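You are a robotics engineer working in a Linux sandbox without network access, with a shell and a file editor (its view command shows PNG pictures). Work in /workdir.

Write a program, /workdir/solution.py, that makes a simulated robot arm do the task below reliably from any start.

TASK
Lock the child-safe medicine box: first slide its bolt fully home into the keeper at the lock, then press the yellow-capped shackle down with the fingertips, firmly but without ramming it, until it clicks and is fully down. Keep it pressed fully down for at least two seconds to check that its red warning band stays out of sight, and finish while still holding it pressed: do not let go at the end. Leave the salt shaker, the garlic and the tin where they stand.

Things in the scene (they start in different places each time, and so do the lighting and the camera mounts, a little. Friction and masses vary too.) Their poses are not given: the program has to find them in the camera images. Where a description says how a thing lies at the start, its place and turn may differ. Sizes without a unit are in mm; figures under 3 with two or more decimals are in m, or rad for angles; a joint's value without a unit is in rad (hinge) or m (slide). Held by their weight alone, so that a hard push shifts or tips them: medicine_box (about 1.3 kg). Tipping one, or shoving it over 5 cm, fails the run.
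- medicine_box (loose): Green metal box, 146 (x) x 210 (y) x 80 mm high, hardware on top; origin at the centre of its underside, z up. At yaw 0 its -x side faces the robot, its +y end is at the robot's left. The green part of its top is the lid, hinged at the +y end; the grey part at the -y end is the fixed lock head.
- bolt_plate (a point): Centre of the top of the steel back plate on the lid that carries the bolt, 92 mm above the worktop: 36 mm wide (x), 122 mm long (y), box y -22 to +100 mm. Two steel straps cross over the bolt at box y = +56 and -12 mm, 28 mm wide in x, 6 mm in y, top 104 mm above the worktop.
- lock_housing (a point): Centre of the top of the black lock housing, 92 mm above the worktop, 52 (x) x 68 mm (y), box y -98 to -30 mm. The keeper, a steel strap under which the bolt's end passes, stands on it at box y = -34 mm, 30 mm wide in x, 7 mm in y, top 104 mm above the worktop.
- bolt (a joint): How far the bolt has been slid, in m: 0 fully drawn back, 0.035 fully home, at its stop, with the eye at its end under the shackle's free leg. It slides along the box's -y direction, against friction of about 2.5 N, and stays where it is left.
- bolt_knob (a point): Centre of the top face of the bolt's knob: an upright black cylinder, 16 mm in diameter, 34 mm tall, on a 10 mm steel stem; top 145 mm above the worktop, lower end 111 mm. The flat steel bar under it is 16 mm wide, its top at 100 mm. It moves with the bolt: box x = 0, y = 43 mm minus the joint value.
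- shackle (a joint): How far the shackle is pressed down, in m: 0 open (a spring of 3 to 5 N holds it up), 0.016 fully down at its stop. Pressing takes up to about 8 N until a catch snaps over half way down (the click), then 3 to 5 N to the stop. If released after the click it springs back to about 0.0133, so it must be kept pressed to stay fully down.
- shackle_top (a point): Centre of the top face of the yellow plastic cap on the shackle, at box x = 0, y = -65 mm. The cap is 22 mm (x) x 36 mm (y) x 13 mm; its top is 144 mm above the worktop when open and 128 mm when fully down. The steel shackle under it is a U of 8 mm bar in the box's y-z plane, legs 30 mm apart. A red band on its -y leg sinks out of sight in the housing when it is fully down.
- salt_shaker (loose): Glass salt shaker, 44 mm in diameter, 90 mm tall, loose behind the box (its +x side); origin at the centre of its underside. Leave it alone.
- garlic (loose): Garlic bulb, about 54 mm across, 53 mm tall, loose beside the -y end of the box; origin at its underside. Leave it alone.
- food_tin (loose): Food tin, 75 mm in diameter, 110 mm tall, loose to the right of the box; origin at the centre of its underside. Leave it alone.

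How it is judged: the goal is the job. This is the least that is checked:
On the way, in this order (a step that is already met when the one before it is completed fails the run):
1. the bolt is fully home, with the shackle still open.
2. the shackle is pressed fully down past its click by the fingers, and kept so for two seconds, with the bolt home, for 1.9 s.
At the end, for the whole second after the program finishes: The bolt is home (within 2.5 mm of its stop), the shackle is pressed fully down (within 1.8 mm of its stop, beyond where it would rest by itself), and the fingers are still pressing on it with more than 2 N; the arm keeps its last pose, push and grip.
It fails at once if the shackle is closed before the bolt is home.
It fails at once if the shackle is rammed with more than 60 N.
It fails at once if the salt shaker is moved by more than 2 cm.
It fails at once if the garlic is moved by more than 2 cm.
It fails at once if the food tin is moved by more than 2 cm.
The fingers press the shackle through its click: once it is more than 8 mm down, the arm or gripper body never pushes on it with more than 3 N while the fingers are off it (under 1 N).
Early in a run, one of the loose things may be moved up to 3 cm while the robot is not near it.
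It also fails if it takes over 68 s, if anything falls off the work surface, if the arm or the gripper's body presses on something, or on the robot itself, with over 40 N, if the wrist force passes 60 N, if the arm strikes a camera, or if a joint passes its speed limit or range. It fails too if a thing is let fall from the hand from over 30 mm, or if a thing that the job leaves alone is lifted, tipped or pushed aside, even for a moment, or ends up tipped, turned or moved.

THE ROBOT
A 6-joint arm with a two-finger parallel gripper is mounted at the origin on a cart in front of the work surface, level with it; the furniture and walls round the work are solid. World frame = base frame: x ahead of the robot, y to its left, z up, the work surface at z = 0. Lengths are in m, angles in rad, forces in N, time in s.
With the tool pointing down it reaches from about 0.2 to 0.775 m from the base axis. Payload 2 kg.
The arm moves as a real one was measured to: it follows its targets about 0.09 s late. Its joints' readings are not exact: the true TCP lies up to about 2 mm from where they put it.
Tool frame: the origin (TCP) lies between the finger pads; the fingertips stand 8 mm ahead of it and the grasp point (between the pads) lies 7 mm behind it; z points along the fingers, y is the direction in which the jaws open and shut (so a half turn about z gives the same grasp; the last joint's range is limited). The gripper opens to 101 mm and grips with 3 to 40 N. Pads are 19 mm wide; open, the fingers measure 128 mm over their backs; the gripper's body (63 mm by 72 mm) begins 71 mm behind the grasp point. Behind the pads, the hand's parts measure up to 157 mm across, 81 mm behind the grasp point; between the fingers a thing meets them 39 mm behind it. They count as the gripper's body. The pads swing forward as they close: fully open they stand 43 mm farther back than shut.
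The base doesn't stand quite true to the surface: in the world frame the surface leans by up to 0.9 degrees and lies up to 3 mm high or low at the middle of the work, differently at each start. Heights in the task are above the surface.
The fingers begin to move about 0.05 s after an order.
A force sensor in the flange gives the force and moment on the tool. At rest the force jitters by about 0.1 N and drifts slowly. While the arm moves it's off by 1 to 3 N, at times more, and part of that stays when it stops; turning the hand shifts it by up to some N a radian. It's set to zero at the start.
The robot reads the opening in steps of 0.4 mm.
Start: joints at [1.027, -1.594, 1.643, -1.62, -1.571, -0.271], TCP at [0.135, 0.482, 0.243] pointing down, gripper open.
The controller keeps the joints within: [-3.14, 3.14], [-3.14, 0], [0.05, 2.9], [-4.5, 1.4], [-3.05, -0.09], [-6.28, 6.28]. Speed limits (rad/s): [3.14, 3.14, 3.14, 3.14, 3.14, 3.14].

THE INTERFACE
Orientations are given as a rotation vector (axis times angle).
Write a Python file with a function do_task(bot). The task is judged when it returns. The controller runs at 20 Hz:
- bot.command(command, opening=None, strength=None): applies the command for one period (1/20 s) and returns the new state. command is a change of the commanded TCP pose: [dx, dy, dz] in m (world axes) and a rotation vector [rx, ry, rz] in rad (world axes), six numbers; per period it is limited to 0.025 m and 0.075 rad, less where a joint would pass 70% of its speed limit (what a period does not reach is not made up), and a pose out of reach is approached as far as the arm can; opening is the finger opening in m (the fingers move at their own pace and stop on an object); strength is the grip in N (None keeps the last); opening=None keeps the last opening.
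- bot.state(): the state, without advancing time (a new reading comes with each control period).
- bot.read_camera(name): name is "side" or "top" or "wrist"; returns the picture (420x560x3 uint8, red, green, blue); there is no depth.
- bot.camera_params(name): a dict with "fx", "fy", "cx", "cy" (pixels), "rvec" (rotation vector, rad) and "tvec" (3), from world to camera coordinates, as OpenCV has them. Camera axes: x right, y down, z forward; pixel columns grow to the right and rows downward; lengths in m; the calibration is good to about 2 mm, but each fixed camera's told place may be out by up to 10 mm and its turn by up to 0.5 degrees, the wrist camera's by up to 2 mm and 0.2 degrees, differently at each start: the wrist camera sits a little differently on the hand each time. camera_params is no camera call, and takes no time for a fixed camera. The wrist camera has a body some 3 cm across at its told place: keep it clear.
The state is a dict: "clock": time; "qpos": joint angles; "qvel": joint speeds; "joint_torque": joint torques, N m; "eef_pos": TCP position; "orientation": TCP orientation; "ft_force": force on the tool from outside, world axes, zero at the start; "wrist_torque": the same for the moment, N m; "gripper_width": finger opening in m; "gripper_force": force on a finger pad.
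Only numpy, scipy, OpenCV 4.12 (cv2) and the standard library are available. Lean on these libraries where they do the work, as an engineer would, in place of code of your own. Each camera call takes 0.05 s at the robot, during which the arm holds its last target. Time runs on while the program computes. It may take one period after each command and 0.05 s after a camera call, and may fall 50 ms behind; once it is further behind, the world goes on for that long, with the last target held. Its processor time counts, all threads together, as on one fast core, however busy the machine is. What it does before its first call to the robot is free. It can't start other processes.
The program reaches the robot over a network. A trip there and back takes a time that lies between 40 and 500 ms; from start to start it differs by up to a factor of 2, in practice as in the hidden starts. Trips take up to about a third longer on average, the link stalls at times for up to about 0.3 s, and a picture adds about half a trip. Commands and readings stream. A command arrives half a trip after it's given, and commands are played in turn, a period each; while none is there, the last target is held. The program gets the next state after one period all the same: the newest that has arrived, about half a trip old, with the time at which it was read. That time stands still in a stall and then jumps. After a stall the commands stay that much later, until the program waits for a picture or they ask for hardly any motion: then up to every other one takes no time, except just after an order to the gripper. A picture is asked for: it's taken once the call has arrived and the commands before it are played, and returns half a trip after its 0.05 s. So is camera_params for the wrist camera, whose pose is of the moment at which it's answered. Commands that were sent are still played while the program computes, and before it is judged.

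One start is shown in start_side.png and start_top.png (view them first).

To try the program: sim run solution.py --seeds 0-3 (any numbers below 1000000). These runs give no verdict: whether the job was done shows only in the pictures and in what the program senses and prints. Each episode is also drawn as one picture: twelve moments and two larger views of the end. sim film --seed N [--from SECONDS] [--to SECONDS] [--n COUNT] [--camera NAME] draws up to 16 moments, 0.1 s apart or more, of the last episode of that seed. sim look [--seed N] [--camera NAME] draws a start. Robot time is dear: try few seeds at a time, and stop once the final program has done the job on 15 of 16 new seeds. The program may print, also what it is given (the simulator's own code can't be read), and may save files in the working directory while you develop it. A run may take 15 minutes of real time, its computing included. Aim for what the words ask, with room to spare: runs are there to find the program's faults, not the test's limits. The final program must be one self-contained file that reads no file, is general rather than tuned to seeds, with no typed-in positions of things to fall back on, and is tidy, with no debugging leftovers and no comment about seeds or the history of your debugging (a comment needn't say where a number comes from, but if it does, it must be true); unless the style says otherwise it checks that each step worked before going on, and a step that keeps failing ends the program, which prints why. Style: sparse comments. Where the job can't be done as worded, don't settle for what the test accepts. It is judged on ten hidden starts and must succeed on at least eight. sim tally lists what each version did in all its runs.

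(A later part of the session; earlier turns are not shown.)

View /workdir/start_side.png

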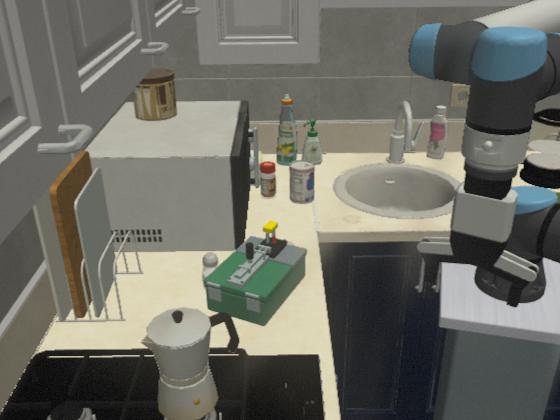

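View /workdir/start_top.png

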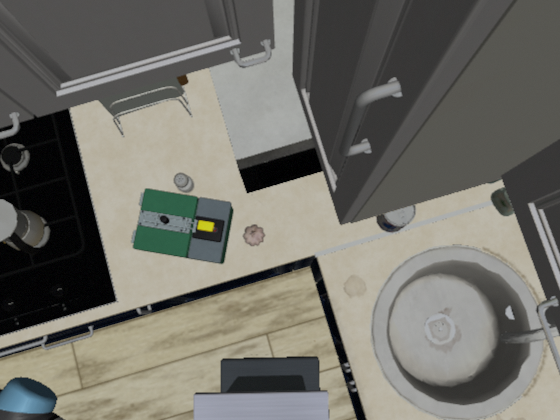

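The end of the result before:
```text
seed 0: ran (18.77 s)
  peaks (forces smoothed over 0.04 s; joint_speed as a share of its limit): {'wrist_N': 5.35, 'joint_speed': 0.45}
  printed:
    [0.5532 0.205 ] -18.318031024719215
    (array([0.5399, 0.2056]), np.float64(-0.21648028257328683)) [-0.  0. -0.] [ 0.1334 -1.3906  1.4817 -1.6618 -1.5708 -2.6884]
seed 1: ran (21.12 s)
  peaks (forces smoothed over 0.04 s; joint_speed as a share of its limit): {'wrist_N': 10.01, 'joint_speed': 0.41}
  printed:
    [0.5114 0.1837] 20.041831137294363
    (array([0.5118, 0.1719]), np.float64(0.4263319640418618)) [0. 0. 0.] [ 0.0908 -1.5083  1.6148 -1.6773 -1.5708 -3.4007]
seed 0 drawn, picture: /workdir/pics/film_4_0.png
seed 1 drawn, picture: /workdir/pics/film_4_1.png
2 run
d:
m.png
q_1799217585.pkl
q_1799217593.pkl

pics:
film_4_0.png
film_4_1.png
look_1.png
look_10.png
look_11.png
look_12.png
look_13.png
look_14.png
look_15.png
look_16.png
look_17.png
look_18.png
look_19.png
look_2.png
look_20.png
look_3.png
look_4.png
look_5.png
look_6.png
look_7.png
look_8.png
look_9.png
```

```bash
cd /workdir; cat > v.py <<'E'
import pickle,glob,cv2,numpy as np
for k,f in enumerate(sorted(glob.glob('d/q_*'))):
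    log,shots,c,yaw=pickle.load(open(f,'rb'))
    ims=[s[2][...,::-1] for s in shots if s[0]=='wrist']
    cv2.imwrite('d/w%d.png'%k,np.vstack([np.hstack(ims[:3]),np.hstack(ims[3:6])]))
    if k==0: cv2.imwrite('d/z.png',cv2.resize(ims[1][40:340,100:460],None,fx=4,fy=4,interpolation=cv2.INTER_CUBIC))
E
python3 v.py
```

View /workdir/d/w0.png

View /workdir/d/w1.png

View /workdir/d/z.png

View /workdir/pics/film_4_1.png

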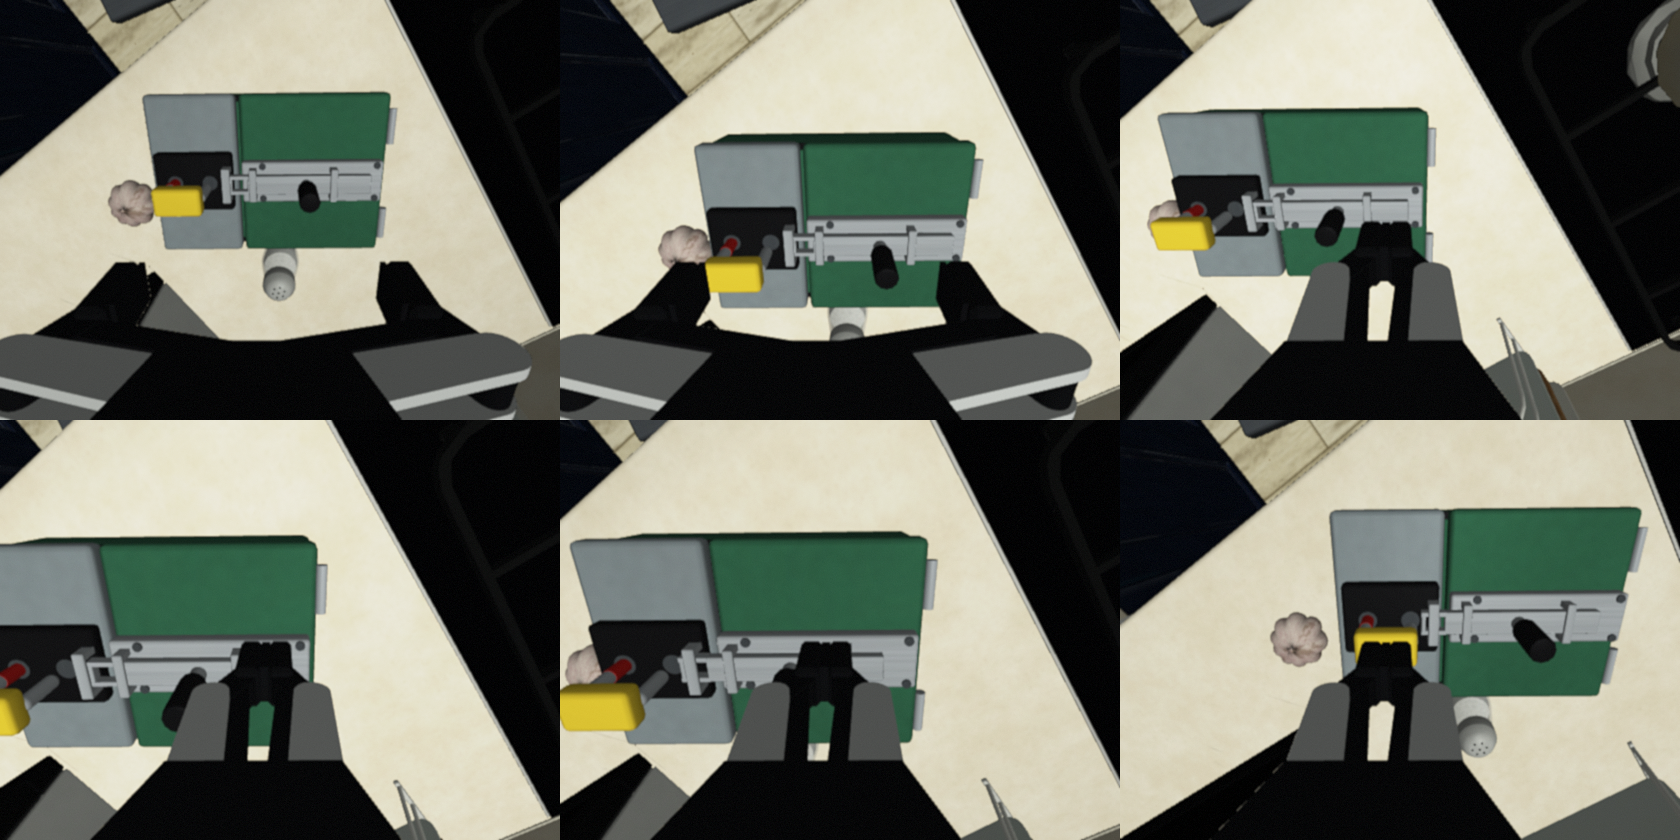

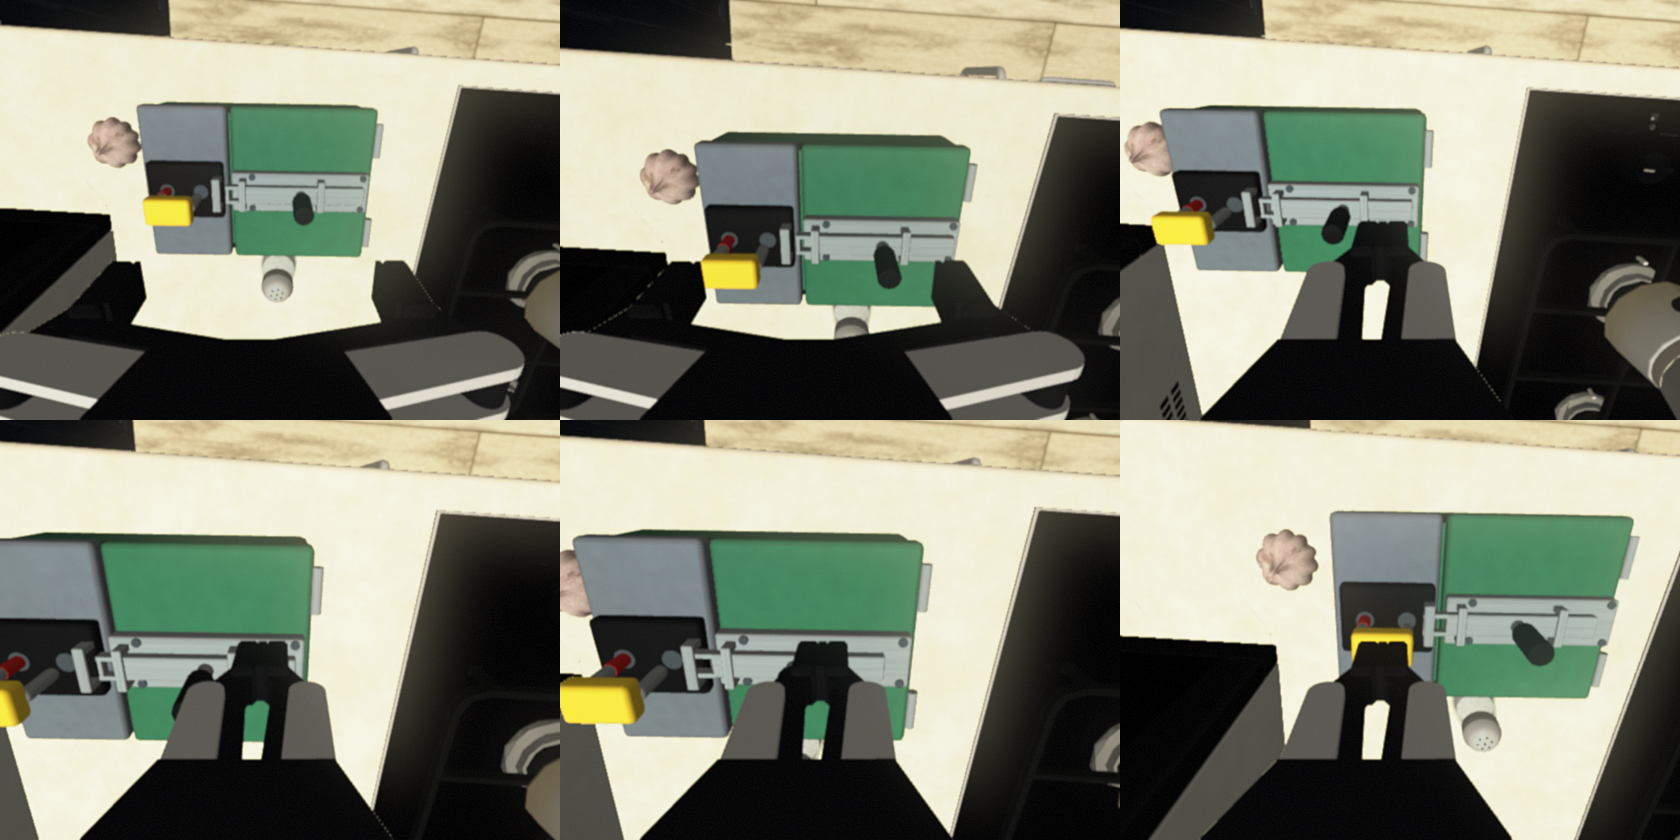

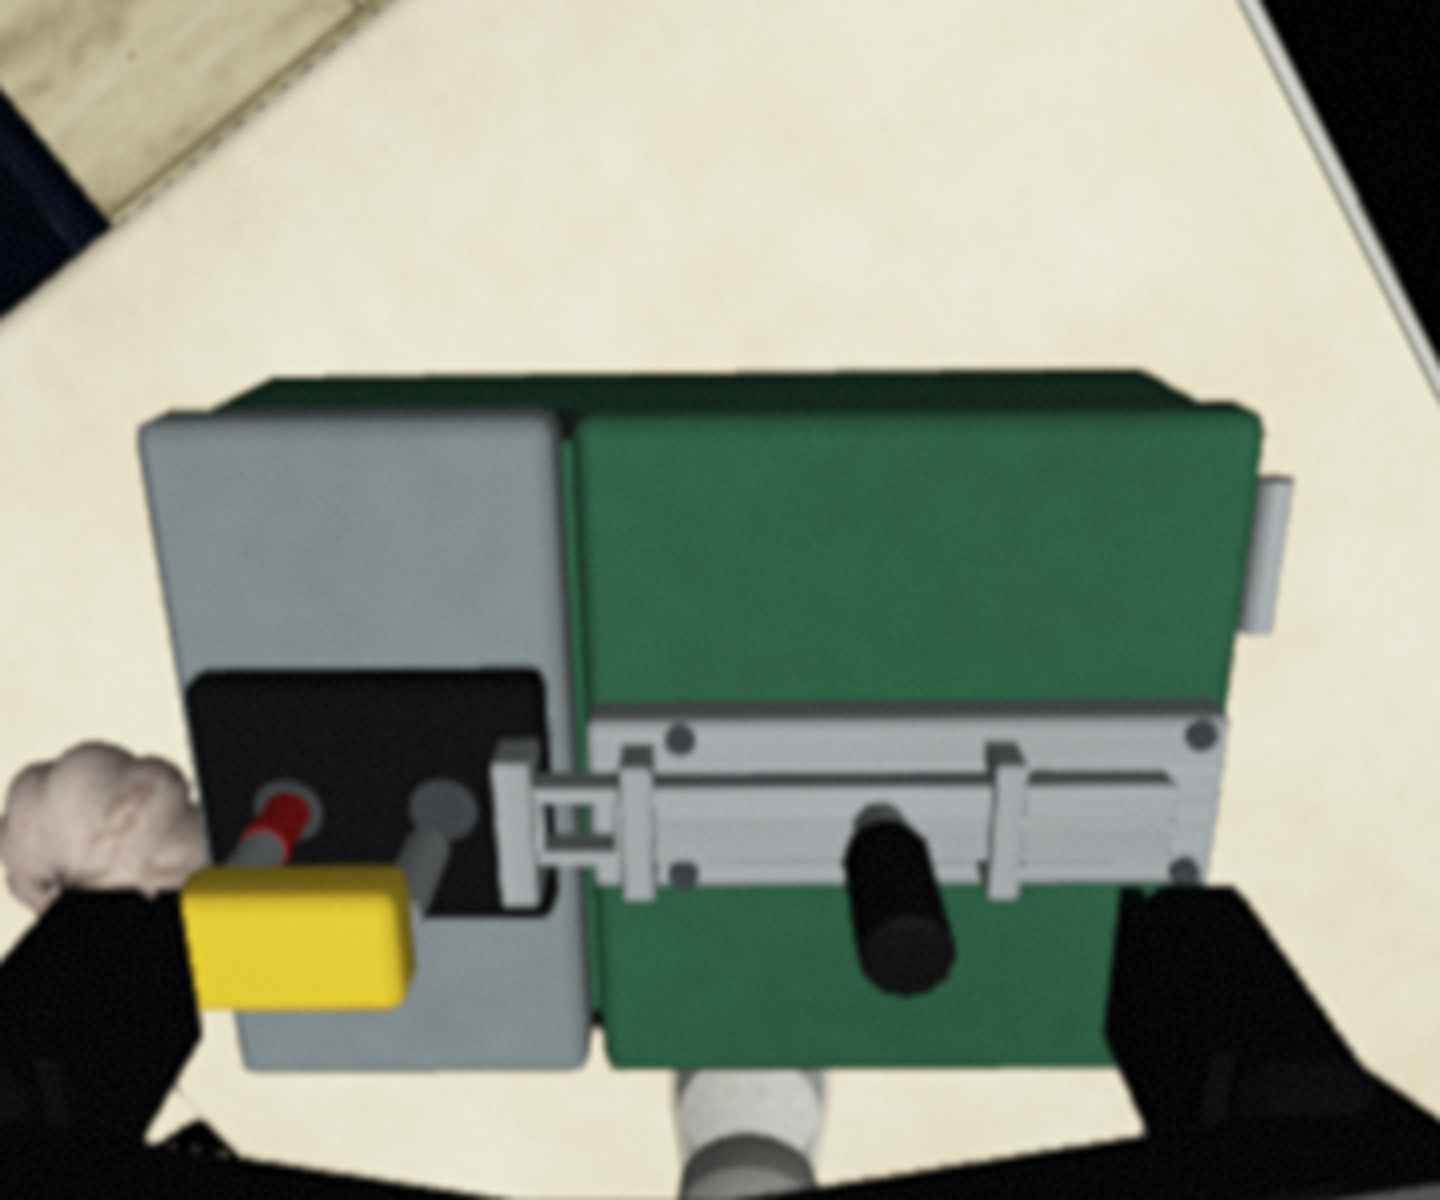

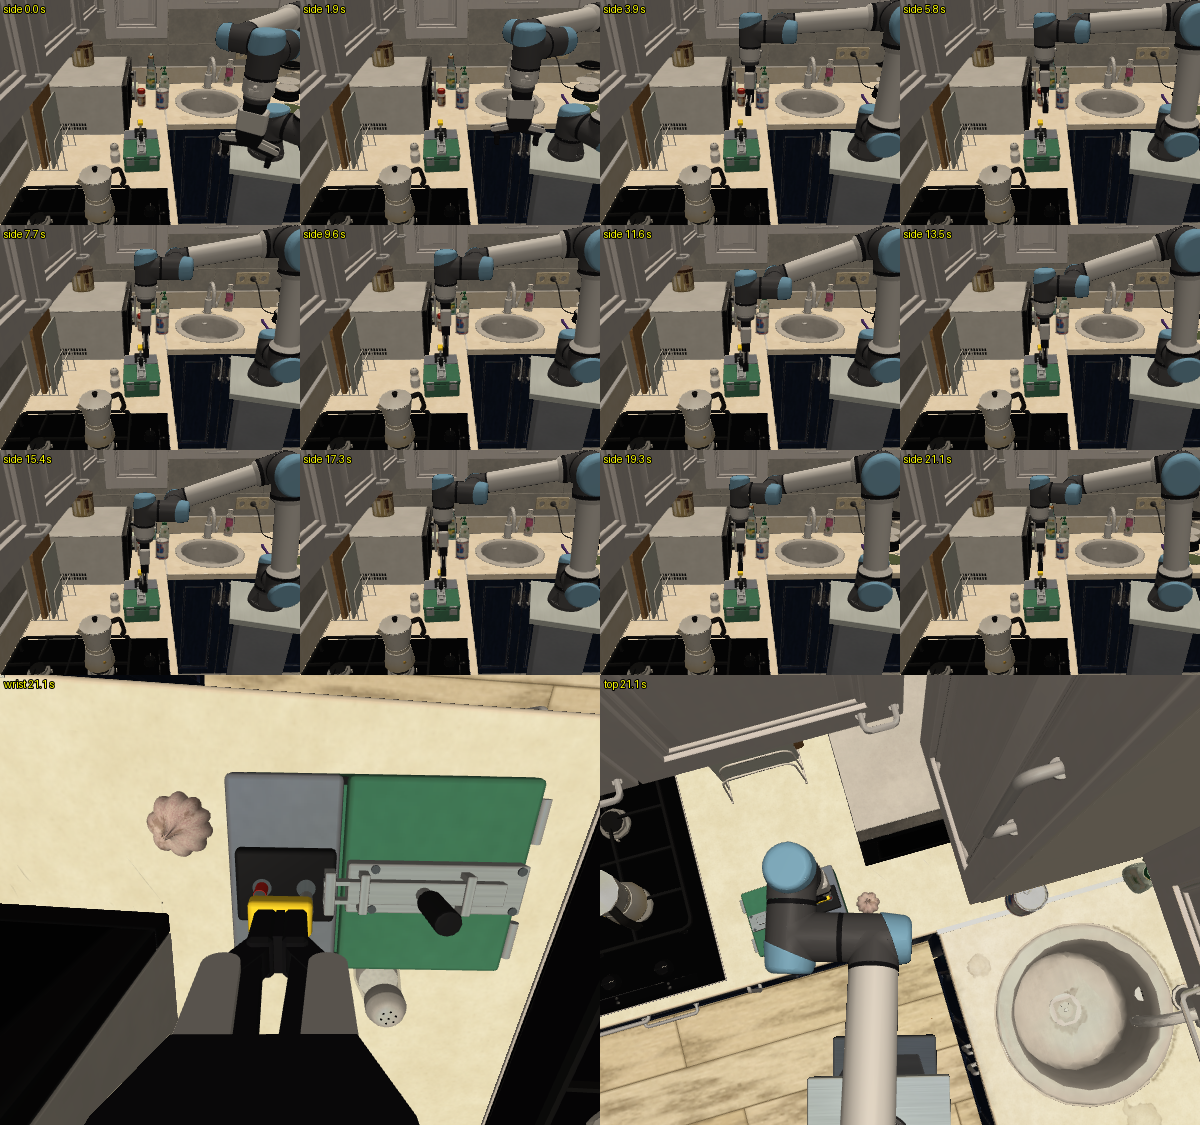

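```bash
cd /workdir; python3 -c "import matplotlib" ; cat > v2.py <<'E'
import pickle,glob,cv2,numpy as np
from scipy.spatial.transform import Rotation as R
np.set_printoptions(precision=2,suppress=True,linewidth=150)
for k,f in enumerate(sorted(glob.glob('d/q_*'))):
    log,shots,c,yaw=pickle.load(open(f,'rb'))
    Ri=R.from_euler('z',-yaw)
    for P,s in log[70::2]:
        print('%.2f'%s['clock'],Ri.apply(P-np.r_[c,0])*1e3,Ri.apply(s['eef_pos']-np.r_[c,0])*1e3,Ri.apply(s['ft_force']),'%.4f %.1f'%(s['gripper_width'],s['gripper_force']))
    print()
E
python3 v2.py
```

```text
4.39 [-30.  -0. 170.] [ -4.7    2.57 207.78] [-5.9  -4.7   0.87] 0.1008 0.0
4.49 [-30.  -0. 170.] [-17.64   1.28 188.35] [-5.78 -4.8  -1.15] 0.1008 0.0
4.59 [-30.  -0. 170.] [-27.75   0.21 173.68] [-6.54 -5.57 -2.27] 0.1008 0.0
4.69 [-30.  -0. 170.] [-29.94   0.03 170.33] [-6.3  -5.67 -0.27] 0.1008 0.0
5.33 [-29.1    2.26 170.6 ] [-30.    -0.   170.01] [-6.04 -5.63 -0.09] 0.1008 0.0
5.43 [-22.5   18.75 175.  ] [-30.01   0.01 170.  ] [-6.05 -5.34 -0.41] 0.1008 0.0
5.54 [-12.4   44.01 181.74] [-29.99   0.13 170.01] [-6.14 -6.23 -0.51] 0.1008 0.0
5.64 [ -3.51  66.23 187.66] [-28.69   3.42 170.87] [-7.26 -7.25 -1.01] 0.0946 0.0
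5.73 [  0.  75. 190.] [-23.45  16.12 174.53] [-5.4  -7.42  1.34] 0.0859 0.0
5.85 [  0.  75. 190.] [-12.39  43.22 181.88] [-5.35 -5.58 -0.74] 0.0706 0.0
5.93 [  0.  75. 190.] [ -5.17  61.47 186.56] [-4.27 -3.76  0.81] 0.0575 0.0
6.04 [  0.  75. 190.] [ -0.66  73.35 189.4 ] [-5.29 -4.67 -0.07] 0.0389 0.0
6.15 [  0.  75. 190.] [ -0.09  74.95 189.85] [-5.72 -5.17 -1.08] 0.0248 0.0
6.24 [  0.  75. 190.] [ -0.03  75.04 189.96] [-6.03 -5.09 -1.19] 0.0131 0.0
6.33 [  0.  75. 190.] [ -0.01  75.02 189.99] [-5.65 -5.34 -1.08] 0.0015 0.0
6.43 [  0.  75. 190.] [ -0.    75.   189.98] [-5.8  -5.36 -0.85] 0.0000 0.0
6.54 [  0.  75. 190.] [ -0.    75.01 190.  ] [-5.79 -5.17 -0.87] -0.0000 0.0
6.64 [  0.  75. 190.] [ -0.02  75.02 190.  ] [-5.61 -5.38 -0.78] -0.0000 0.0
6.74 [  0.  75. 190.] [ -0.    75.02 190.  ] [-5.82 -5.15 -0.93] -0.0000 0.0
6.84 [  0.  75. 190.] [  0.01  75.02 190.03] [-5.9  -5.15 -1.01] -0.0000 0.0
6.95 [  0.  75. 190.] [ -0.    74.99 189.99] [-5.88 -5.17 -0.77] -0.0000 0.0
7.60 [  0.    75.   189.65] [ -0.    75.01 190.02] [-5.8  -5.31 -0.87] -0.0000 0.0
7.72 [  0.    75.   186.93] [  0.    75.01 190.02] [-5.51 -5.06 -0.93] -0.0000 0.0
7.82 [  0.   75.  181.7] [  0.    75.01 190.01] [-5.72 -5.01 -0.86] -0.0000 0.0
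7.92 [  0.    75.   174.38] [  0.05  75.03 189.32] [-5.8  -4.33 -0.2 ] -0.0000 0.0
8.03 [  0.    75.   165.58] [  0.03  75.04 186.06] [-5.85 -5.29 -0.2 ] -0.0000 0.0
8.11 [  0.  75. 156.] [  0.08  75.05 181.65] [-5.6  -5.3   0.52] -0.0000 0.0
8.22 [  0.    75.   146.42] [  0.05  75.02 174.15] [-6.78 -5.26  0.7 ] -0.0000 0.0
8.32 [  0.    75.   137.62] [  0.05  75.03 164.93] [-5.45 -7.32  1.15] -0.0000 0.0
8.42 [  0.   75.  130.3] [  0.05  75.03 156.21] [-6.46 -5.81  0.43] -0.0000 0.0
8.52 [  0.    75.   125.07] [  0.    75.01 146.68] [-6.49 -5.37 -0.15] -0.0000 0.0
8.62 [  0.    75.   122.35] [ -0.03  75.   137.24] [-5.79 -6.89 -1.02] -0.0000 0.0
8.72 [  0.  75. 122.] [ -0.04  74.98 130.1 ] [-5.07 -5.26  0.28] -0.0000 0.0
8.82 [  0.  75. 122.] [ -0.06  74.98 125.06] [-6.1  -5.04 -1.23] -0.0000 0.0
8.93 [  0.  75. 122.] [ -0.06  74.98 122.55] [-6.02 -5.62  0.15] -0.0000 0.0
9.02 [  0.  75. 122.] [ -0.04  74.99 122.02] [-6.16 -5.94  0.2 ] -0.0000 0.0
9.11 [  0.  75. 122.] [ -0.01  75.   121.98] [-6.36 -6.23  0.11] -0.0000 0.0
9.79 [  0.    74.93 122.  ] [ -0.02  74.99 121.98] [-6.34 -6.    0.04] -0.0000 0.0
9.89 [  0.    74.39 122.  ] [ -0.01  75.01 122.01] [-6.34 -6.39  0.07] -0.0000 0.0
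9.98 [  0.    73.33 122.  ] [  0.01  74.99 122.01] [-6.2  -6.05  0.04] -0.0000 0.0
10.10 [  0.    71.79 122.  ] [  0.01  74.76 122.  ] [-6.12 -5.87  0.43] -0.0000 0.0
10.20 [  0.    69.82 122.  ] [ -0.01  74.19 122.01] [-6.04 -5.74 -0.14] -0.0000 0.0
10.29 [  0.   67.5 122. ] [ -0.01  73.35 121.99] [-5.54 -6.01 -0.09] -0.0000 0.0
10.38 [  0.    64.91 122.  ] [ -0.01  72.06 122.  ] [-6.13 -5.49 -0.15] -0.0000 0.0
10.50 [  0.    62.13 122.  ] [ -0.02  69.83 122.  ] [-5.88 -4.85  0.1 ] -0.0000 0.0
10.59 [  0.    59.29 122.  ] [  0.    67.71 121.99] [-5.62 -4.86  0.17] -0.0000 0.0
10.70 [ -0.    56.46 122.  ] [  0.01  64.96 122.  ] [-5.   -5.11  0.48] -0.0000 0.0
10.79 [ -0.    53.77 122.  ] [  0.01  62.41 122.01] [-6.63 -6.    0.13] -0.0000 0.0
10.89 [ -0.   51.3 122. ] [  0.01  59.6  122.02] [-5.67 -5.29  0.2 ] -0.0000 0.0
10.99 [ -0.    49.14 122.  ] [ -0.01  56.79 122.02] [-5.67 -4.98 -1.05] -0.0000 0.0
11.09 [ -0.    47.38 122.  ] [ -0.06  54.36 122.05] [-6.48 -2.91 -0.72] -0.0000 1.1
11.20 [ -0.    46.07 122.  ] [ -0.21  51.77 122.  ] [-8.06 -2.19 -1.08] -0.0000 1.5
11.29 [ -0.    45.27 122.  ] [ -0.31  49.8  121.96] [-9.16 -2.97 -0.67] -0.0000 1.8
11.38 [ -0.  45. 122.] [ -0.4   48.15 121.95] [-9.75 -2.42 -0.09] -0.0000 2.1
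11.49 [ -0.  45. 122.] [ -0.51  46.71 121.91] [-10.08  -2.09  -0.7 ] -0.0000 2.4
11.60 [ -0.  45. 122.] [ -0.55  45.81 121.91] [-10.38  -2.01   0.22] -0.0000 2.6
11.68 [ -0.  45. 122.] [ -0.59  45.55 121.89] [-10.33  -2.48   0.28] -0.0000 2.6
11.79 [ -0.  45. 122.] [ -0.57  45.46 121.92] [-9.89 -1.9  -0.2 ] -0.0000 2.6
11.89 [ -0.  45. 122.] [ -0.57  45.47 121.88] [-9.64 -2.06  0.12] -0.0000 2.6
12.95 [ -0.  50. 122.] [ -0.57  45.47 121.9 ] [-10.24  -1.93   0.13] -0.0000 2.6
13.04 [  0.  55. 122.] [ -0.58  45.48 121.91] [-10.09  -1.83   0.48] -0.0000 2.6
13.15 [  0.    55.   123.57] [ -0.62  45.91 121.87] [-9.57 -4.98  0.02] -0.0000 1.8
13.24 [  0.    55.   128.11] [ -0.06  49.64 122.03] [-6.2  -6.1  -0.87] -0.0000 0.0
13.36 [  0.    55.   135.14] [ -0.05  54.41 122.16] [-6.34 -5.42 -0.32] -0.0000 0.0
13.46 [  0.    55.   143.88] [ -0.11  54.94 124.02] [-6.9  -5.17 -0.31] -0.0000 0.0
13.55 [  0.    55.   153.39] [ -0.1   54.98 128.21] [-6.14 -4.92 -1.05] -0.0000 0.0
13.65 [  0.    55.   162.65] [ -0.05  54.98 135.13] [-6.46 -6.04 -1.61] -0.0000 0.0
13.75 [  0.    55.   170.64] [ -0.02  55.   143.75] [-5.63 -4.98 -0.47] -0.0000 0.0
13.84 [  0.   55.  176.5] [  0.01  55.02 152.37] [-6.47 -6.09 -0.06] -0.0000 0.0
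13.94 [  0.   55.  179.6] [  0.05  55.03 161.64] [-7.53 -5.77 -0.64] -0.0000 0.0
14.05 [  0.    54.81 180.  ] [  0.07  55.04 170.33] [-6.41 -4.75 -0.23] -0.0000 0.0
14.15 [ -0.    53.26 180.  ] [  0.08  55.06 176.17] [-6.26 -4.5  -0.37] -0.0000 0.0
14.25 [  0.   50.2 180. ] [  0.08  55.05 179.29] [-5.98 -5.39  0.02] -0.0000 0.0
14.34 [  0.    45.71 180.  ] [  0.05  54.75 179.99] [-6.21 -5.56 -0.47] -0.0000 0.0
14.44 [  0.    39.91 180.  ] [ -0.    53.32 180.01] [-5.68 -5.37 -0.98] -0.0000 0.0
14.55 [ -0.    32.95 180.  ] [ -0.01  50.12 179.98] [-6.16 -5.39 -0.56] -0.0000 0.0
14.65 [  0.  25. 180.] [ -0.04  45.67 179.97] [-5.8  -5.19 -0.8 ] -0.0000 0.0
14.74 [  0.    16.28 180.  ] [ -0.02  40.44 180.  ] [-5.84 -5.56 -0.58] -0.0000 0.0
14.85 [  0.   7. 180.] [ -0.    33.   179.98] [-6.16 -5.31 -0.89] -0.0000 0.0
14.96 [  0.    -2.58 180.  ] [  0.    24.38 179.99] [-6.5  -5.    0.21] -0.0000 0.0
15.05 [  0.   -12.23 180.  ] [  0.02  16.39 180.01] [-6.15 -6.28  0.85] -0.0000 0.0
15.15 [  0.   -21.69 180.  ] [  0.05   7.15 180.03] [-7.08 -5.12 -0.6 ] -0.0000 0.0
15.26 [  0.   -30.72 180.  ] [  0.01  -3.18 180.01] [-6.17 -5.54 -0.79] -0.0000 0.0
15.35 [  0.   -39.08 180.  ] [  0.03 -12.02 180.02] [-5.48 -5.83 -1.37] -0.0000 0.0
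15.45 [  0.   -46.56 180.  ] [  0.01 -21.45 180.  ] [-5.6  -4.21  0.21] -0.0000 0.0
15.53 [  0.   -52.97 180.  ] [  0.03 -29.02 180.03] [-5.98 -5.93 -0.84] -0.0000 0.0
15.64 [  0.   -58.13 180.  ] [  0.03 -38.15 180.02] [-4.07 -5.11 -0.96] -0.0000 0.0
15.75 [  0.   -61.91 180.  ] [ -0.   -46.28 180.  ] [-5.01 -5.51 -0.5 ] -0.0000 0.0
15.85 [  0.   -64.22 180.  ] [  0.02 -52.69 180.02] [-6.39 -5.4  -0.1 ] -0.0000 0.0
15.94 [ -0. -65. 180.] [  0.07 -57.48 180.09] [-5.69 -4.5  -0.56] -0.0000 0.0
16.05 [ -0.   -65.   176.23] [  0.01 -61.47 180.01] [-5.95 -5.76 -0.24] -0.0000 0.0
16.13 [ -0.   -65.   167.77] [ -0.   -63.57 180.  ] [-6.21 -5.3  -0.47] -0.0000 0.0
16.24 [ -0.   -65.   160.99] [  0.05 -64.8  179.9 ] [-5.84 -5.47  0.3 ] -0.0000 0.0
16.35 [ -0. -65. 160.] [  0.15 -64.95 176.37] [-6.41 -6.28  0.85] -0.0000 0.0
16.40 [ -0. -65. 160.] [  0.15 -64.95 172.84] [-6.68 -6.43  0.17] -0.0000 0.0
16.55 [ -0. -65. 160.] [ -0.12 -65.03 162.08] [-6.06 -4.79 -0.69] -0.0000 0.0
16.66 [ -0. -65. 160.] [ -0.1  -65.   160.09] [-6.29 -5.11 -0.29] -0.0000 0.0
16.75 [ -0. -65. 160.] [ -0.04 -64.99 159.99] [-6.57 -4.9  -0.33] -0.0000 0.0

3.86 [ -9.56  20.07 220.45] [-23.75  48.92 221.99] [ 2.06  6.56 -0.34] 0.1008 0.0
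3.97 [ -7.53  15.96 220.23] [-18.92  39.1  221.49] [ 1.94  7.01 -2.06] 0.1008 0.0
4.07 [ -6.18  13.21 220.08] [-15.1   31.33 221.04] [ 3.29  7.66 -0.12] 0.1008 0.0
4.17 [ -5.5   11.83 220.01] [-11.86  24.79 220.67] [ 1.93  7.12 -0.04] 0.1008 0.0
4.28 [ -5.41  11.66 220.  ] [ -9.12  19.16 220.43] [2.76 6.84 0.01] 0.1008 0.0
4.36 [ -5.41  11.66 220.  ] [ -7.53  15.89 220.21] [ 2.36  7.01 -0.09] 0.1008 0.0
4.47 [ -5.41  11.66 220.  ] [ -6.07  12.93 220.03] [ 1.62  6.39 -0.06] 0.1008 0.0
4.58 [ -5.41  11.66 220.  ] [ -5.52  11.84 219.98] [ 2.61  6.64 -0.1 ] 0.1008 0.0
5.45 [ -6.63  11.08 217.52] [ -5.42  11.67 219.99] [ 1.6   7.01 -0.07] 0.1008 0.0
5.55 [-14.97   7.13 200.56] [ -5.41  11.66 220.  ] [1.67 7.11 0.07] 0.1008 0.0
5.64 [-25.37   2.19 179.41] [ -5.4   11.65 220.01] [ 1.85  7.06 -0.17] 0.1008 0.0
5.75 [-30.  -0. 170.] [ -5.47  11.55 219.8 ] [2.51 7.51 0.75] 0.1008 0.0
5.84 [-30.  -0. 170.] [ -8.    10.11 214.26] [3.05 7.26 2.17] 0.1008 0.0
5.94 [-30.  -0. 170.] [-16.49   6.11 196.92] [ 1.71  6.81 -0.12] 0.1008 0.0
6.05 [-30.  -0. 170.] [-26.53   1.78 177.17] [ 1.76  5.43 -0.5 ] 0.1008 0.0
6.15 [-30.  -0. 170.] [-29.87   0.28 170.63] [ 1.63  7.22 -0.7 ] 0.1008 0.0
7.00 [-26.49   8.77 172.34] [-30.01  -0.01 169.98] [ 1.43  7.62 -0.02] 0.1008 0.0
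7.09 [-17.6   30.99 178.26] [-30.    -0.02 170.  ] [1.46 7.47 0.02] 0.1008 0.0
7.19 [ -7.5   56.25 185.  ] [-30.01  -0.01 170.  ] [1.08 7.66 0.16] 0.1008 0.0
7.28 [ -0.9   72.74 189.4 ] [-29.46   1.48 170.35] [ 0.79  4.92 -0.65] 0.0983 0.0
7.41 [ -0.  75. 190.] [-22.83  17.69 174.68] [0.36 5.   0.31] 0.0877 0.0
7.51 [ -0.  75. 190.] [-13.33  41.11 181.05] [1.21 5.32 0.92] 0.0753 0.0
7.58 [ -0.  75. 190.] [ -7.14  56.49 185.19] [1.75 7.81 0.43] 0.0655 0.0
7.71 [ -0.  75. 190.] [ -0.6   73.34 189.66] [2.86 7.67 0.51] 0.0426 0.0
7.80 [ -0.  75. 190.] [ -0.07  74.94 189.94] [2.19 6.6  0.97] 0.0302 0.0
7.90 [ -0.  75. 190.] [ -0.    75.02 189.99] [2.29 6.38 0.38] 0.0175 0.0
7.98 [ -0.  75. 190.] [  0.01  74.99 190.  ] [2.22 6.1  0.51] 0.0069 0.0
8.10 [ -0.  75. 190.] [  0.02  74.98 190.02] [2.3  6.19 0.7 ] 0.0000 0.0
8.20 [ -0.  75. 190.] [  0.01  74.99 190.01] [2.53 6.31 0.47] -0.0000 0.0
8.29 [ -0.  75. 190.] [  0.    75.   190.02] [2.36 6.4  0.69] -0.0000 0.0
8.40 [ -0.  75. 190.] [  0.01  75.   190.01] [2.5  6.2  0.65] -0.0000 0.0
8.49 [ -0.  75. 190.] [  0.    74.99 190.02] [2.59 6.27 0.53] -0.0000 0.0
8.59 [ -0.  75. 190.] [ -0.01  75.01 189.99] [2.44 6.2  0.66] -0.0000 0.0
9.44 [ -0.    75.   188.62] [ -0.    74.99 189.99] [2.1  6.39 0.6 ] -0.0000 0.0
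9.55 [ -0.   75.  184.6] [ -0.01  75.   190.02] [2.43 6.35 0.6 ] -0.0000 0.0
9.64 [ -0.    75.   178.27] [ -0.01  74.98 189.99] [2.37 6.18 0.65] -0.0000 0.0
9.74 [ -0.    75.   170.12] [  0.02  74.99 189.64] [2.35 6.38 1.56] -0.0000 0.0
9.82 [ -0.    75.   160.84] [  0.07  74.99 188.41] [1.97 6.58 1.16] -0.0000 0.0
9.94 [ -0.    75.   151.16] [  0.09  74.98 183.13] [ 1.63  6.69 -0.12] -0.0000 0.0
10.04 [ -0.    75.   141.88] [  0.09  74.97 176.39] [2.87 5.91 1.13] -0.0000 0.0
10.15 [ -0.    75.   133.73] [  0.08  74.99 167.24] [2.57 6.43 1.6 ] -0.0000 0.0
10.23 [ -0.   75.  127.4] [  0.07  74.99 159.42] [1.92 6.6  1.25] -0.0000 0.0
10.33 [ -0.    75.   123.38] [  0.03  75.01 149.82] [ 2.41  6.15 -0.12] -0.0000 0.0
10.44 [ -0.  75. 122.] [ -0.    75.   140.02] [2.32 6.74 1.35] -0.0000 0.0
10.53 [ -0.  75. 122.] [ -0.03  74.99 132.88] [ 1.81  7.02 -0.81] -0.0000 0.0
10.63 [ -0.  75. 122.] [ -0.08  75.01 126.89] [ 2.19  6.57 -0.77] -0.0000 0.0
10.75 [ -0.  75. 122.] [ -0.07  75.   122.93] [ 2.32  6.56 -0.29] -0.0000 0.0
10.82 [ -0.  75. 122.] [ -0.08  75.01 122.12] [2.35 6.86 0.25] -0.0000 0.0
10.94 [ -0.  75. 122.] [  0.  75. 122.] [2.64 6.6  0.58] -0.0000 0.0
11.80 [ -0.    74.71 122.  ] [ -0.  75. 122.] [2.6  6.39 0.29] -0.0000 0.0
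11.90 [ -0.    73.86 122.  ] [  0.01  75.01 122.01] [2.74 6.7  0.34] -0.0000 0.0
11.97 [ -0.    72.47 122.  ] [ -0.    74.99 122.  ] [2.56 6.61 0.21] -0.0000 0.0
12.08 [ -0.    70.61 122.  ] [ -0.    74.86 122.  ] [2.73 6.24 0.23] -0.0000 0.0
12.19 [ -0.    68.33 122.  ] [ -0.01  74.4  121.98] [2.61 6.89 0.36] -0.0000 0.0
12.30 [ -0.    65.74 122.  ] [ -0.01  73.4  122.  ] [2.51 7.   1.02] -0.0000 0.0
12.40 [ -0.    62.93 122.  ] [  0.01  71.88 121.99] [1.97 6.44 0.57] -0.0000 0.0
12.50 [ -0.  60. 122.] [  0.    69.88 122.  ] [1.91 7.55 1.07] -0.0000 0.0
12.59 [ -0.    57.07 122.  ] [ -0.01  67.73 122.02] [2.76 8.02 0.54] -0.0000 0.0
12.69 [ -0.    54.26 122.  ] [ -0.01  65.09 121.99] [1.77 7.74 0.79] -0.0000 0.0
12.79 [ -0.    51.67 122.  ] [ -0.02  62.23 121.99] [1.34 7.22 0.04] -0.0000 0.0
12.87 [ -0.    49.39 122.  ] [  0.01  60.06 122.  ] [ 2.52  7.14 -0.3 ] -0.0000 0.0
12.99 [ -0.    47.53 122.  ] [ -0.01  56.61 121.97] [1.66 9.03 0.98] -0.0000 1.3
13.09 [ -0.    46.14 122.  ] [ -0.16  54.03 121.96] [-0.21 10.86  1.77] -0.0000 2.1
13.19 [ -0.    45.29 122.  ] [ -0.35  51.54 121.94] [-3.58 10.54  3.33] -0.0000 2.9
13.28 [ -0.  45. 122.] [ -0.47  49.56 121.93] [-3.44 10.97  4.33] -0.0000 3.5
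13.38 [ -0.  45. 122.] [ -0.54  47.91 121.93] [-4.45 10.59  5.16] -0.0000 3.7
13.48 [ -0.  45. 122.] [ -0.54  46.44 121.97] [-5.02 10.48  5.67] -0.0000 3.8
13.58 [ -0.  45. 122.] [ -0.54  45.66 122.  ] [-5.56 10.48  5.76] -0.0000 3.8
13.70 [ -0.  45. 122.] [ -0.54  45.41 122.  ] [-5.21 10.53  5.44] -0.0000 3.8
13.78 [ -0.  45. 122.] [ -0.55  45.39 121.99] [-5.14 10.67  5.53] -0.0000 3.8
15.09 [  0.  50. 122.] [ -0.55  45.39 121.98] [-5.13 10.51  5.64] -0.0000 3.8
15.20 [  0.  55. 122.] [ -0.54  45.36 122.  ] [-4.99 10.43  5.42] -0.0000 3.8
15.32 [  0.    55.   123.57] [ -0.55  45.47 122.  ] [-4.7  10.2   4.95] -0.0000 3.7
15.41 [  0.    55.   128.11] [ -0.48  46.76 121.85] [ 2.07  6.12 -0.  ] 0.0000 0.2
15.51 [  0.    55.   135.14] [  0.01  51.97 122.01] [ 2.49  7.09 -0.36] -0.0000 0.0
15.60 [  0.    55.   143.88] [ -0.05  54.63 122.32] [ 1.41  6.65 -0.83] -0.0000 0.0
15.70 [  0.    55.   153.39] [ -0.09  55.02 124.66] [ 1.1   6.39 -1.07] -0.0000 0.0
15.81 [  0.    55.   162.65] [ -0.02  55.01 128.25] [ 2.44  7.13 -1.59] -0.0000 0.0
15.91 [  0.    55.   170.64] [ -0.1   55.03 133.9 ] [ 2.12  7.53 -1.08] -0.0000 0.0
16.00 [  0.   55.  176.5] [ -0.05  55.02 141.49] [1.83 5.59 0.11] -0.0000 0.0
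16.11 [  0.   55.  179.6] [  0.01  55.   151.6 ] [ 0.88  6.04 -0.66] -0.0000 0.0
16.19 [  0.    54.81 180.  ] [  0.05  54.98 159.39] [ 1.46  7.04 -0.41] -0.0000 0.0
16.31 [  0.    53.26 180.  ] [  0.08  54.97 169.11] [ 2.76  7.4  -0.36] -0.0000 0.0
16.42 [  0.   50.2 180. ] [  0.09  54.98 175.76] [1.95 6.71 0.28] -0.0000 0.0
16.51 [ -0.    45.71 180.  ] [  0.1   54.96 178.95] [ 1.41  6.67 -0.38] -0.0000 0.0
16.59 [ -0.    39.91 180.  ] [  0.07  54.79 179.92] [ 2.01  7.35 -0.  ] -0.0000 0.0
16.70 [ -0.    32.95 180.  ] [  0.03  53.64 180.02] [1.44 7.37 0.11] -0.0000 0.0
16.81 [ -0.  25. 180.] [  0.   50.7 180. ] [ 1.48  7.39 -0.11] -0.0000 0.0
16.90 [ -0.    16.28 180.  ] [  0.01  46.9  180.01] [ 2.45  6.85 -0.4 ] -0.0000 0.0
16.99 [ -0.   7. 180.] [  0.01  41.97 180.02] [1.49 7.17 0.59] -0.0000 0.0
17.12 [ -0.    -2.58 180.  ] [  0.01  33.6  180.01] [ 2.2   7.39 -0.28] -0.0000 0.0
17.20 [ -0.   -12.23 180.  ] [  0.01  27.14 179.99] [ 2.2   7.92 -0.99] -0.0000 0.0
17.31 [ -0.   -21.69 180.  ] [  0.02  17.87 180.01] [ 2.73  6.5  -1.44] -0.0000 0.0
17.42 [ -0.   -30.72 180.  ] [  0.02   7.98 180.01] [ 1.83  7.01 -0.48] -0.0000 0.0
17.51 [ -0.   -39.08 180.  ] [  0.03  -0.79 180.01] [ 2.04  6.49 -1.03] -0.0000 0.0
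17.62 [ -0.   -46.56 180.  ] [  0.04 -11.2  180.  ] [ 1.7   7.88 -0.6 ] -0.0000 0.0
17.71 [ -0.   -52.97 180.  ] [  0.03 -19.89 180.01] [ 3.02  8.16 -0.71] -0.0000 0.0
17.79 [  0.   -58.13 180.  ] [  0.02 -27.54 180.01] [2.59 7.12 0.27] -0.0000 0.0
17.92 [ -0.   -61.91 180.  ] [  0.01 -38.16 179.99] [ 2.63  7.   -0.21] -0.0000 0.0
18.00 [ -0.   -64.22 180.  ] [  0.01 -44.52 180.  ] [2.03 6.97 0.32] -0.0000 0.0
18.10 [  0. -65. 180.] [  0.01 -51.22 180.  ] [2.96 6.31 0.06] -0.0000 0.0
18.20 [  0.   -65.   176.23] [  0.02 -56.7  179.99] [2.48 6.18 0.6 ] -0.0000 0.0
18.31 [  0.   -65.   167.77] [  0.   -61.14 179.98] [ 2.13  6.39 -0.31] -0.0000 0.0
18.41 [  0.   -65.   160.99] [ -0.02 -63.74 179.98] [2.11 6.49 0.22] -0.0000 0.0
18.51 [  0. -65. 160.] [  0.03 -64.86 179.86] [1.35 7.2  0.22] -0.0000 0.0
18.61 [  0. -65. 160.] [  0.12 -65.06 176.85] [2.55 7.39 0.84] -0.0000 0.0
18.71 [  0. -65. 160.] [  0.08 -65.05 169.44] [1.67 5.45 0.07] -0.0000 0.0
18.81 [  0. -65. 160.] [ -0.11 -64.96 162.44] [ 2.36  6.78 -0.46] -0.0000 0.0
18.91 [  0. -65. 160.] [ -0.11 -64.96 160.15] [1.94 5.96 0.08] -0.0000 0.0

Traceback (most recent call last):
  File "<string>", line 1, in <module>
    import matplotlib
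ModuleNotFoundError: No module named 'matplotlib'
```

```bash
cd /workdir; cat > vis.py <<'E'
import cv2
import numpy as np
from scipy.ndimage import map_coordinates
from scipy.optimize import least_squares
from scipy.spatial.transform import Rotation

KNOB_Y, KNOB_RADIUS, KNOB_TOP = 0.043, 0.008, 0.145
CAP_Y, CAP_TOP = -0.065, 0.144

class Camera:
    def __init__(self, params):
        self.matrix = np.array([[params["fx"], 0, params["cx"]], [0, params["fy"], params["cy"]], [0, 0, 1]])
        self.rotation = Rotation.from_rotvec(params["rvec"]).as_matrix()
        self.centre = -self.rotation.T @ np.asarray(params["tvec"])

    def project(self, points):
        rays = (points - self.centre) @ self.rotation.T @ self.matrix.T
        return rays[:, :2] / rays[:, 2:]

    def lift(self, pixels, height):
        pixels = np.atleast_2d(pixels)
        rays = np.c_[pixels, np.ones(len(pixels))] @ np.linalg.inv(self.matrix).T @ self.rotation
        return self.centre + rays * (height - self.centre[2]) / rays[:, 2:]

def to_world(state, points):
    return state[:3] + Rotation.from_euler("z", state[3]).apply(points)
E
cat > v3.py <<'E'
import pickle,glob,cv2,numpy as np
from vis import *
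np.set_printoptions(precision=4,suppress=True,linewidth=150)
out=[]
for k,f in enumerate(sorted(glob.glob('d/q_*'))):
    log,shots,c,yaw=pickle.load(open(f,'rb'))
    for j in (2,7):
        n,p,im,s,P=shots[j]; cam=Camera(p)
        st=np.r_[c,0,yaw]
        for z in (0.08,):
            ys,xs=np.mgrid[-0.09:0.09:0.0002,-0.125:0.125:0.0002]
            uv=cam.project(to_world(st,np.c_[ys.ravel(),xs.ravel(),np.full(xs.size,z)])).reshape(*xs.shape,2).astype('f4')
            o=cv2.remap(im[...,::-1],uv,None,cv2.INTER_CUBIC)
            out.append(o)
cv2.imwrite('d/z.png',cv2.resize(np.vstack([np.hstack(out[:2]),np.hstack(out[2:])]),None,fx=.7,fy=.7,interpolation=cv2.INTER_AREA))
for k,f in enumerate(sorted(glob.glob('d/q_*'))):
    log,shots,c,yaw=pickle.load(open(f,'rb'))
    hsv=cv2.cvtColor(shots[1][2],cv2.COLOR_RGB2HSV)
    for nm,(u,v) in dict(green=(300,130),grey=(190,125),house=(185,168),cap=(175,203),knob=(306,205),plate=(280,180),table=(300,50)).items(): print(nm,shots[1][2][v,u],hsv[v,u])
E
python3 v3.py
```

View /workdir/d/z.png

```text
green [44 92 65] [ 73 133  92]
grey [118 129 129] [ 90  22 129]
house [20 20 20] [ 0  0 20]
cap [212 187  46] [ 25 200 212]
knob [17 17 18] [120  14  18]
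plate [155 162 162] [ 90  11 162]
table [218 211 186] [ 23  37 218]
green [ 78 138  99] [ 71 111 138]
grey [133 142 148] [102  26 148]
house [36 37 33] [38 28 37]
cap [245 232  67] [ 28 185 245]
knob [36 42 37] [65 36 42]
plate [168 180 176] [ 80  17 180]
table [241 235 209] [ 24  34 241]
```

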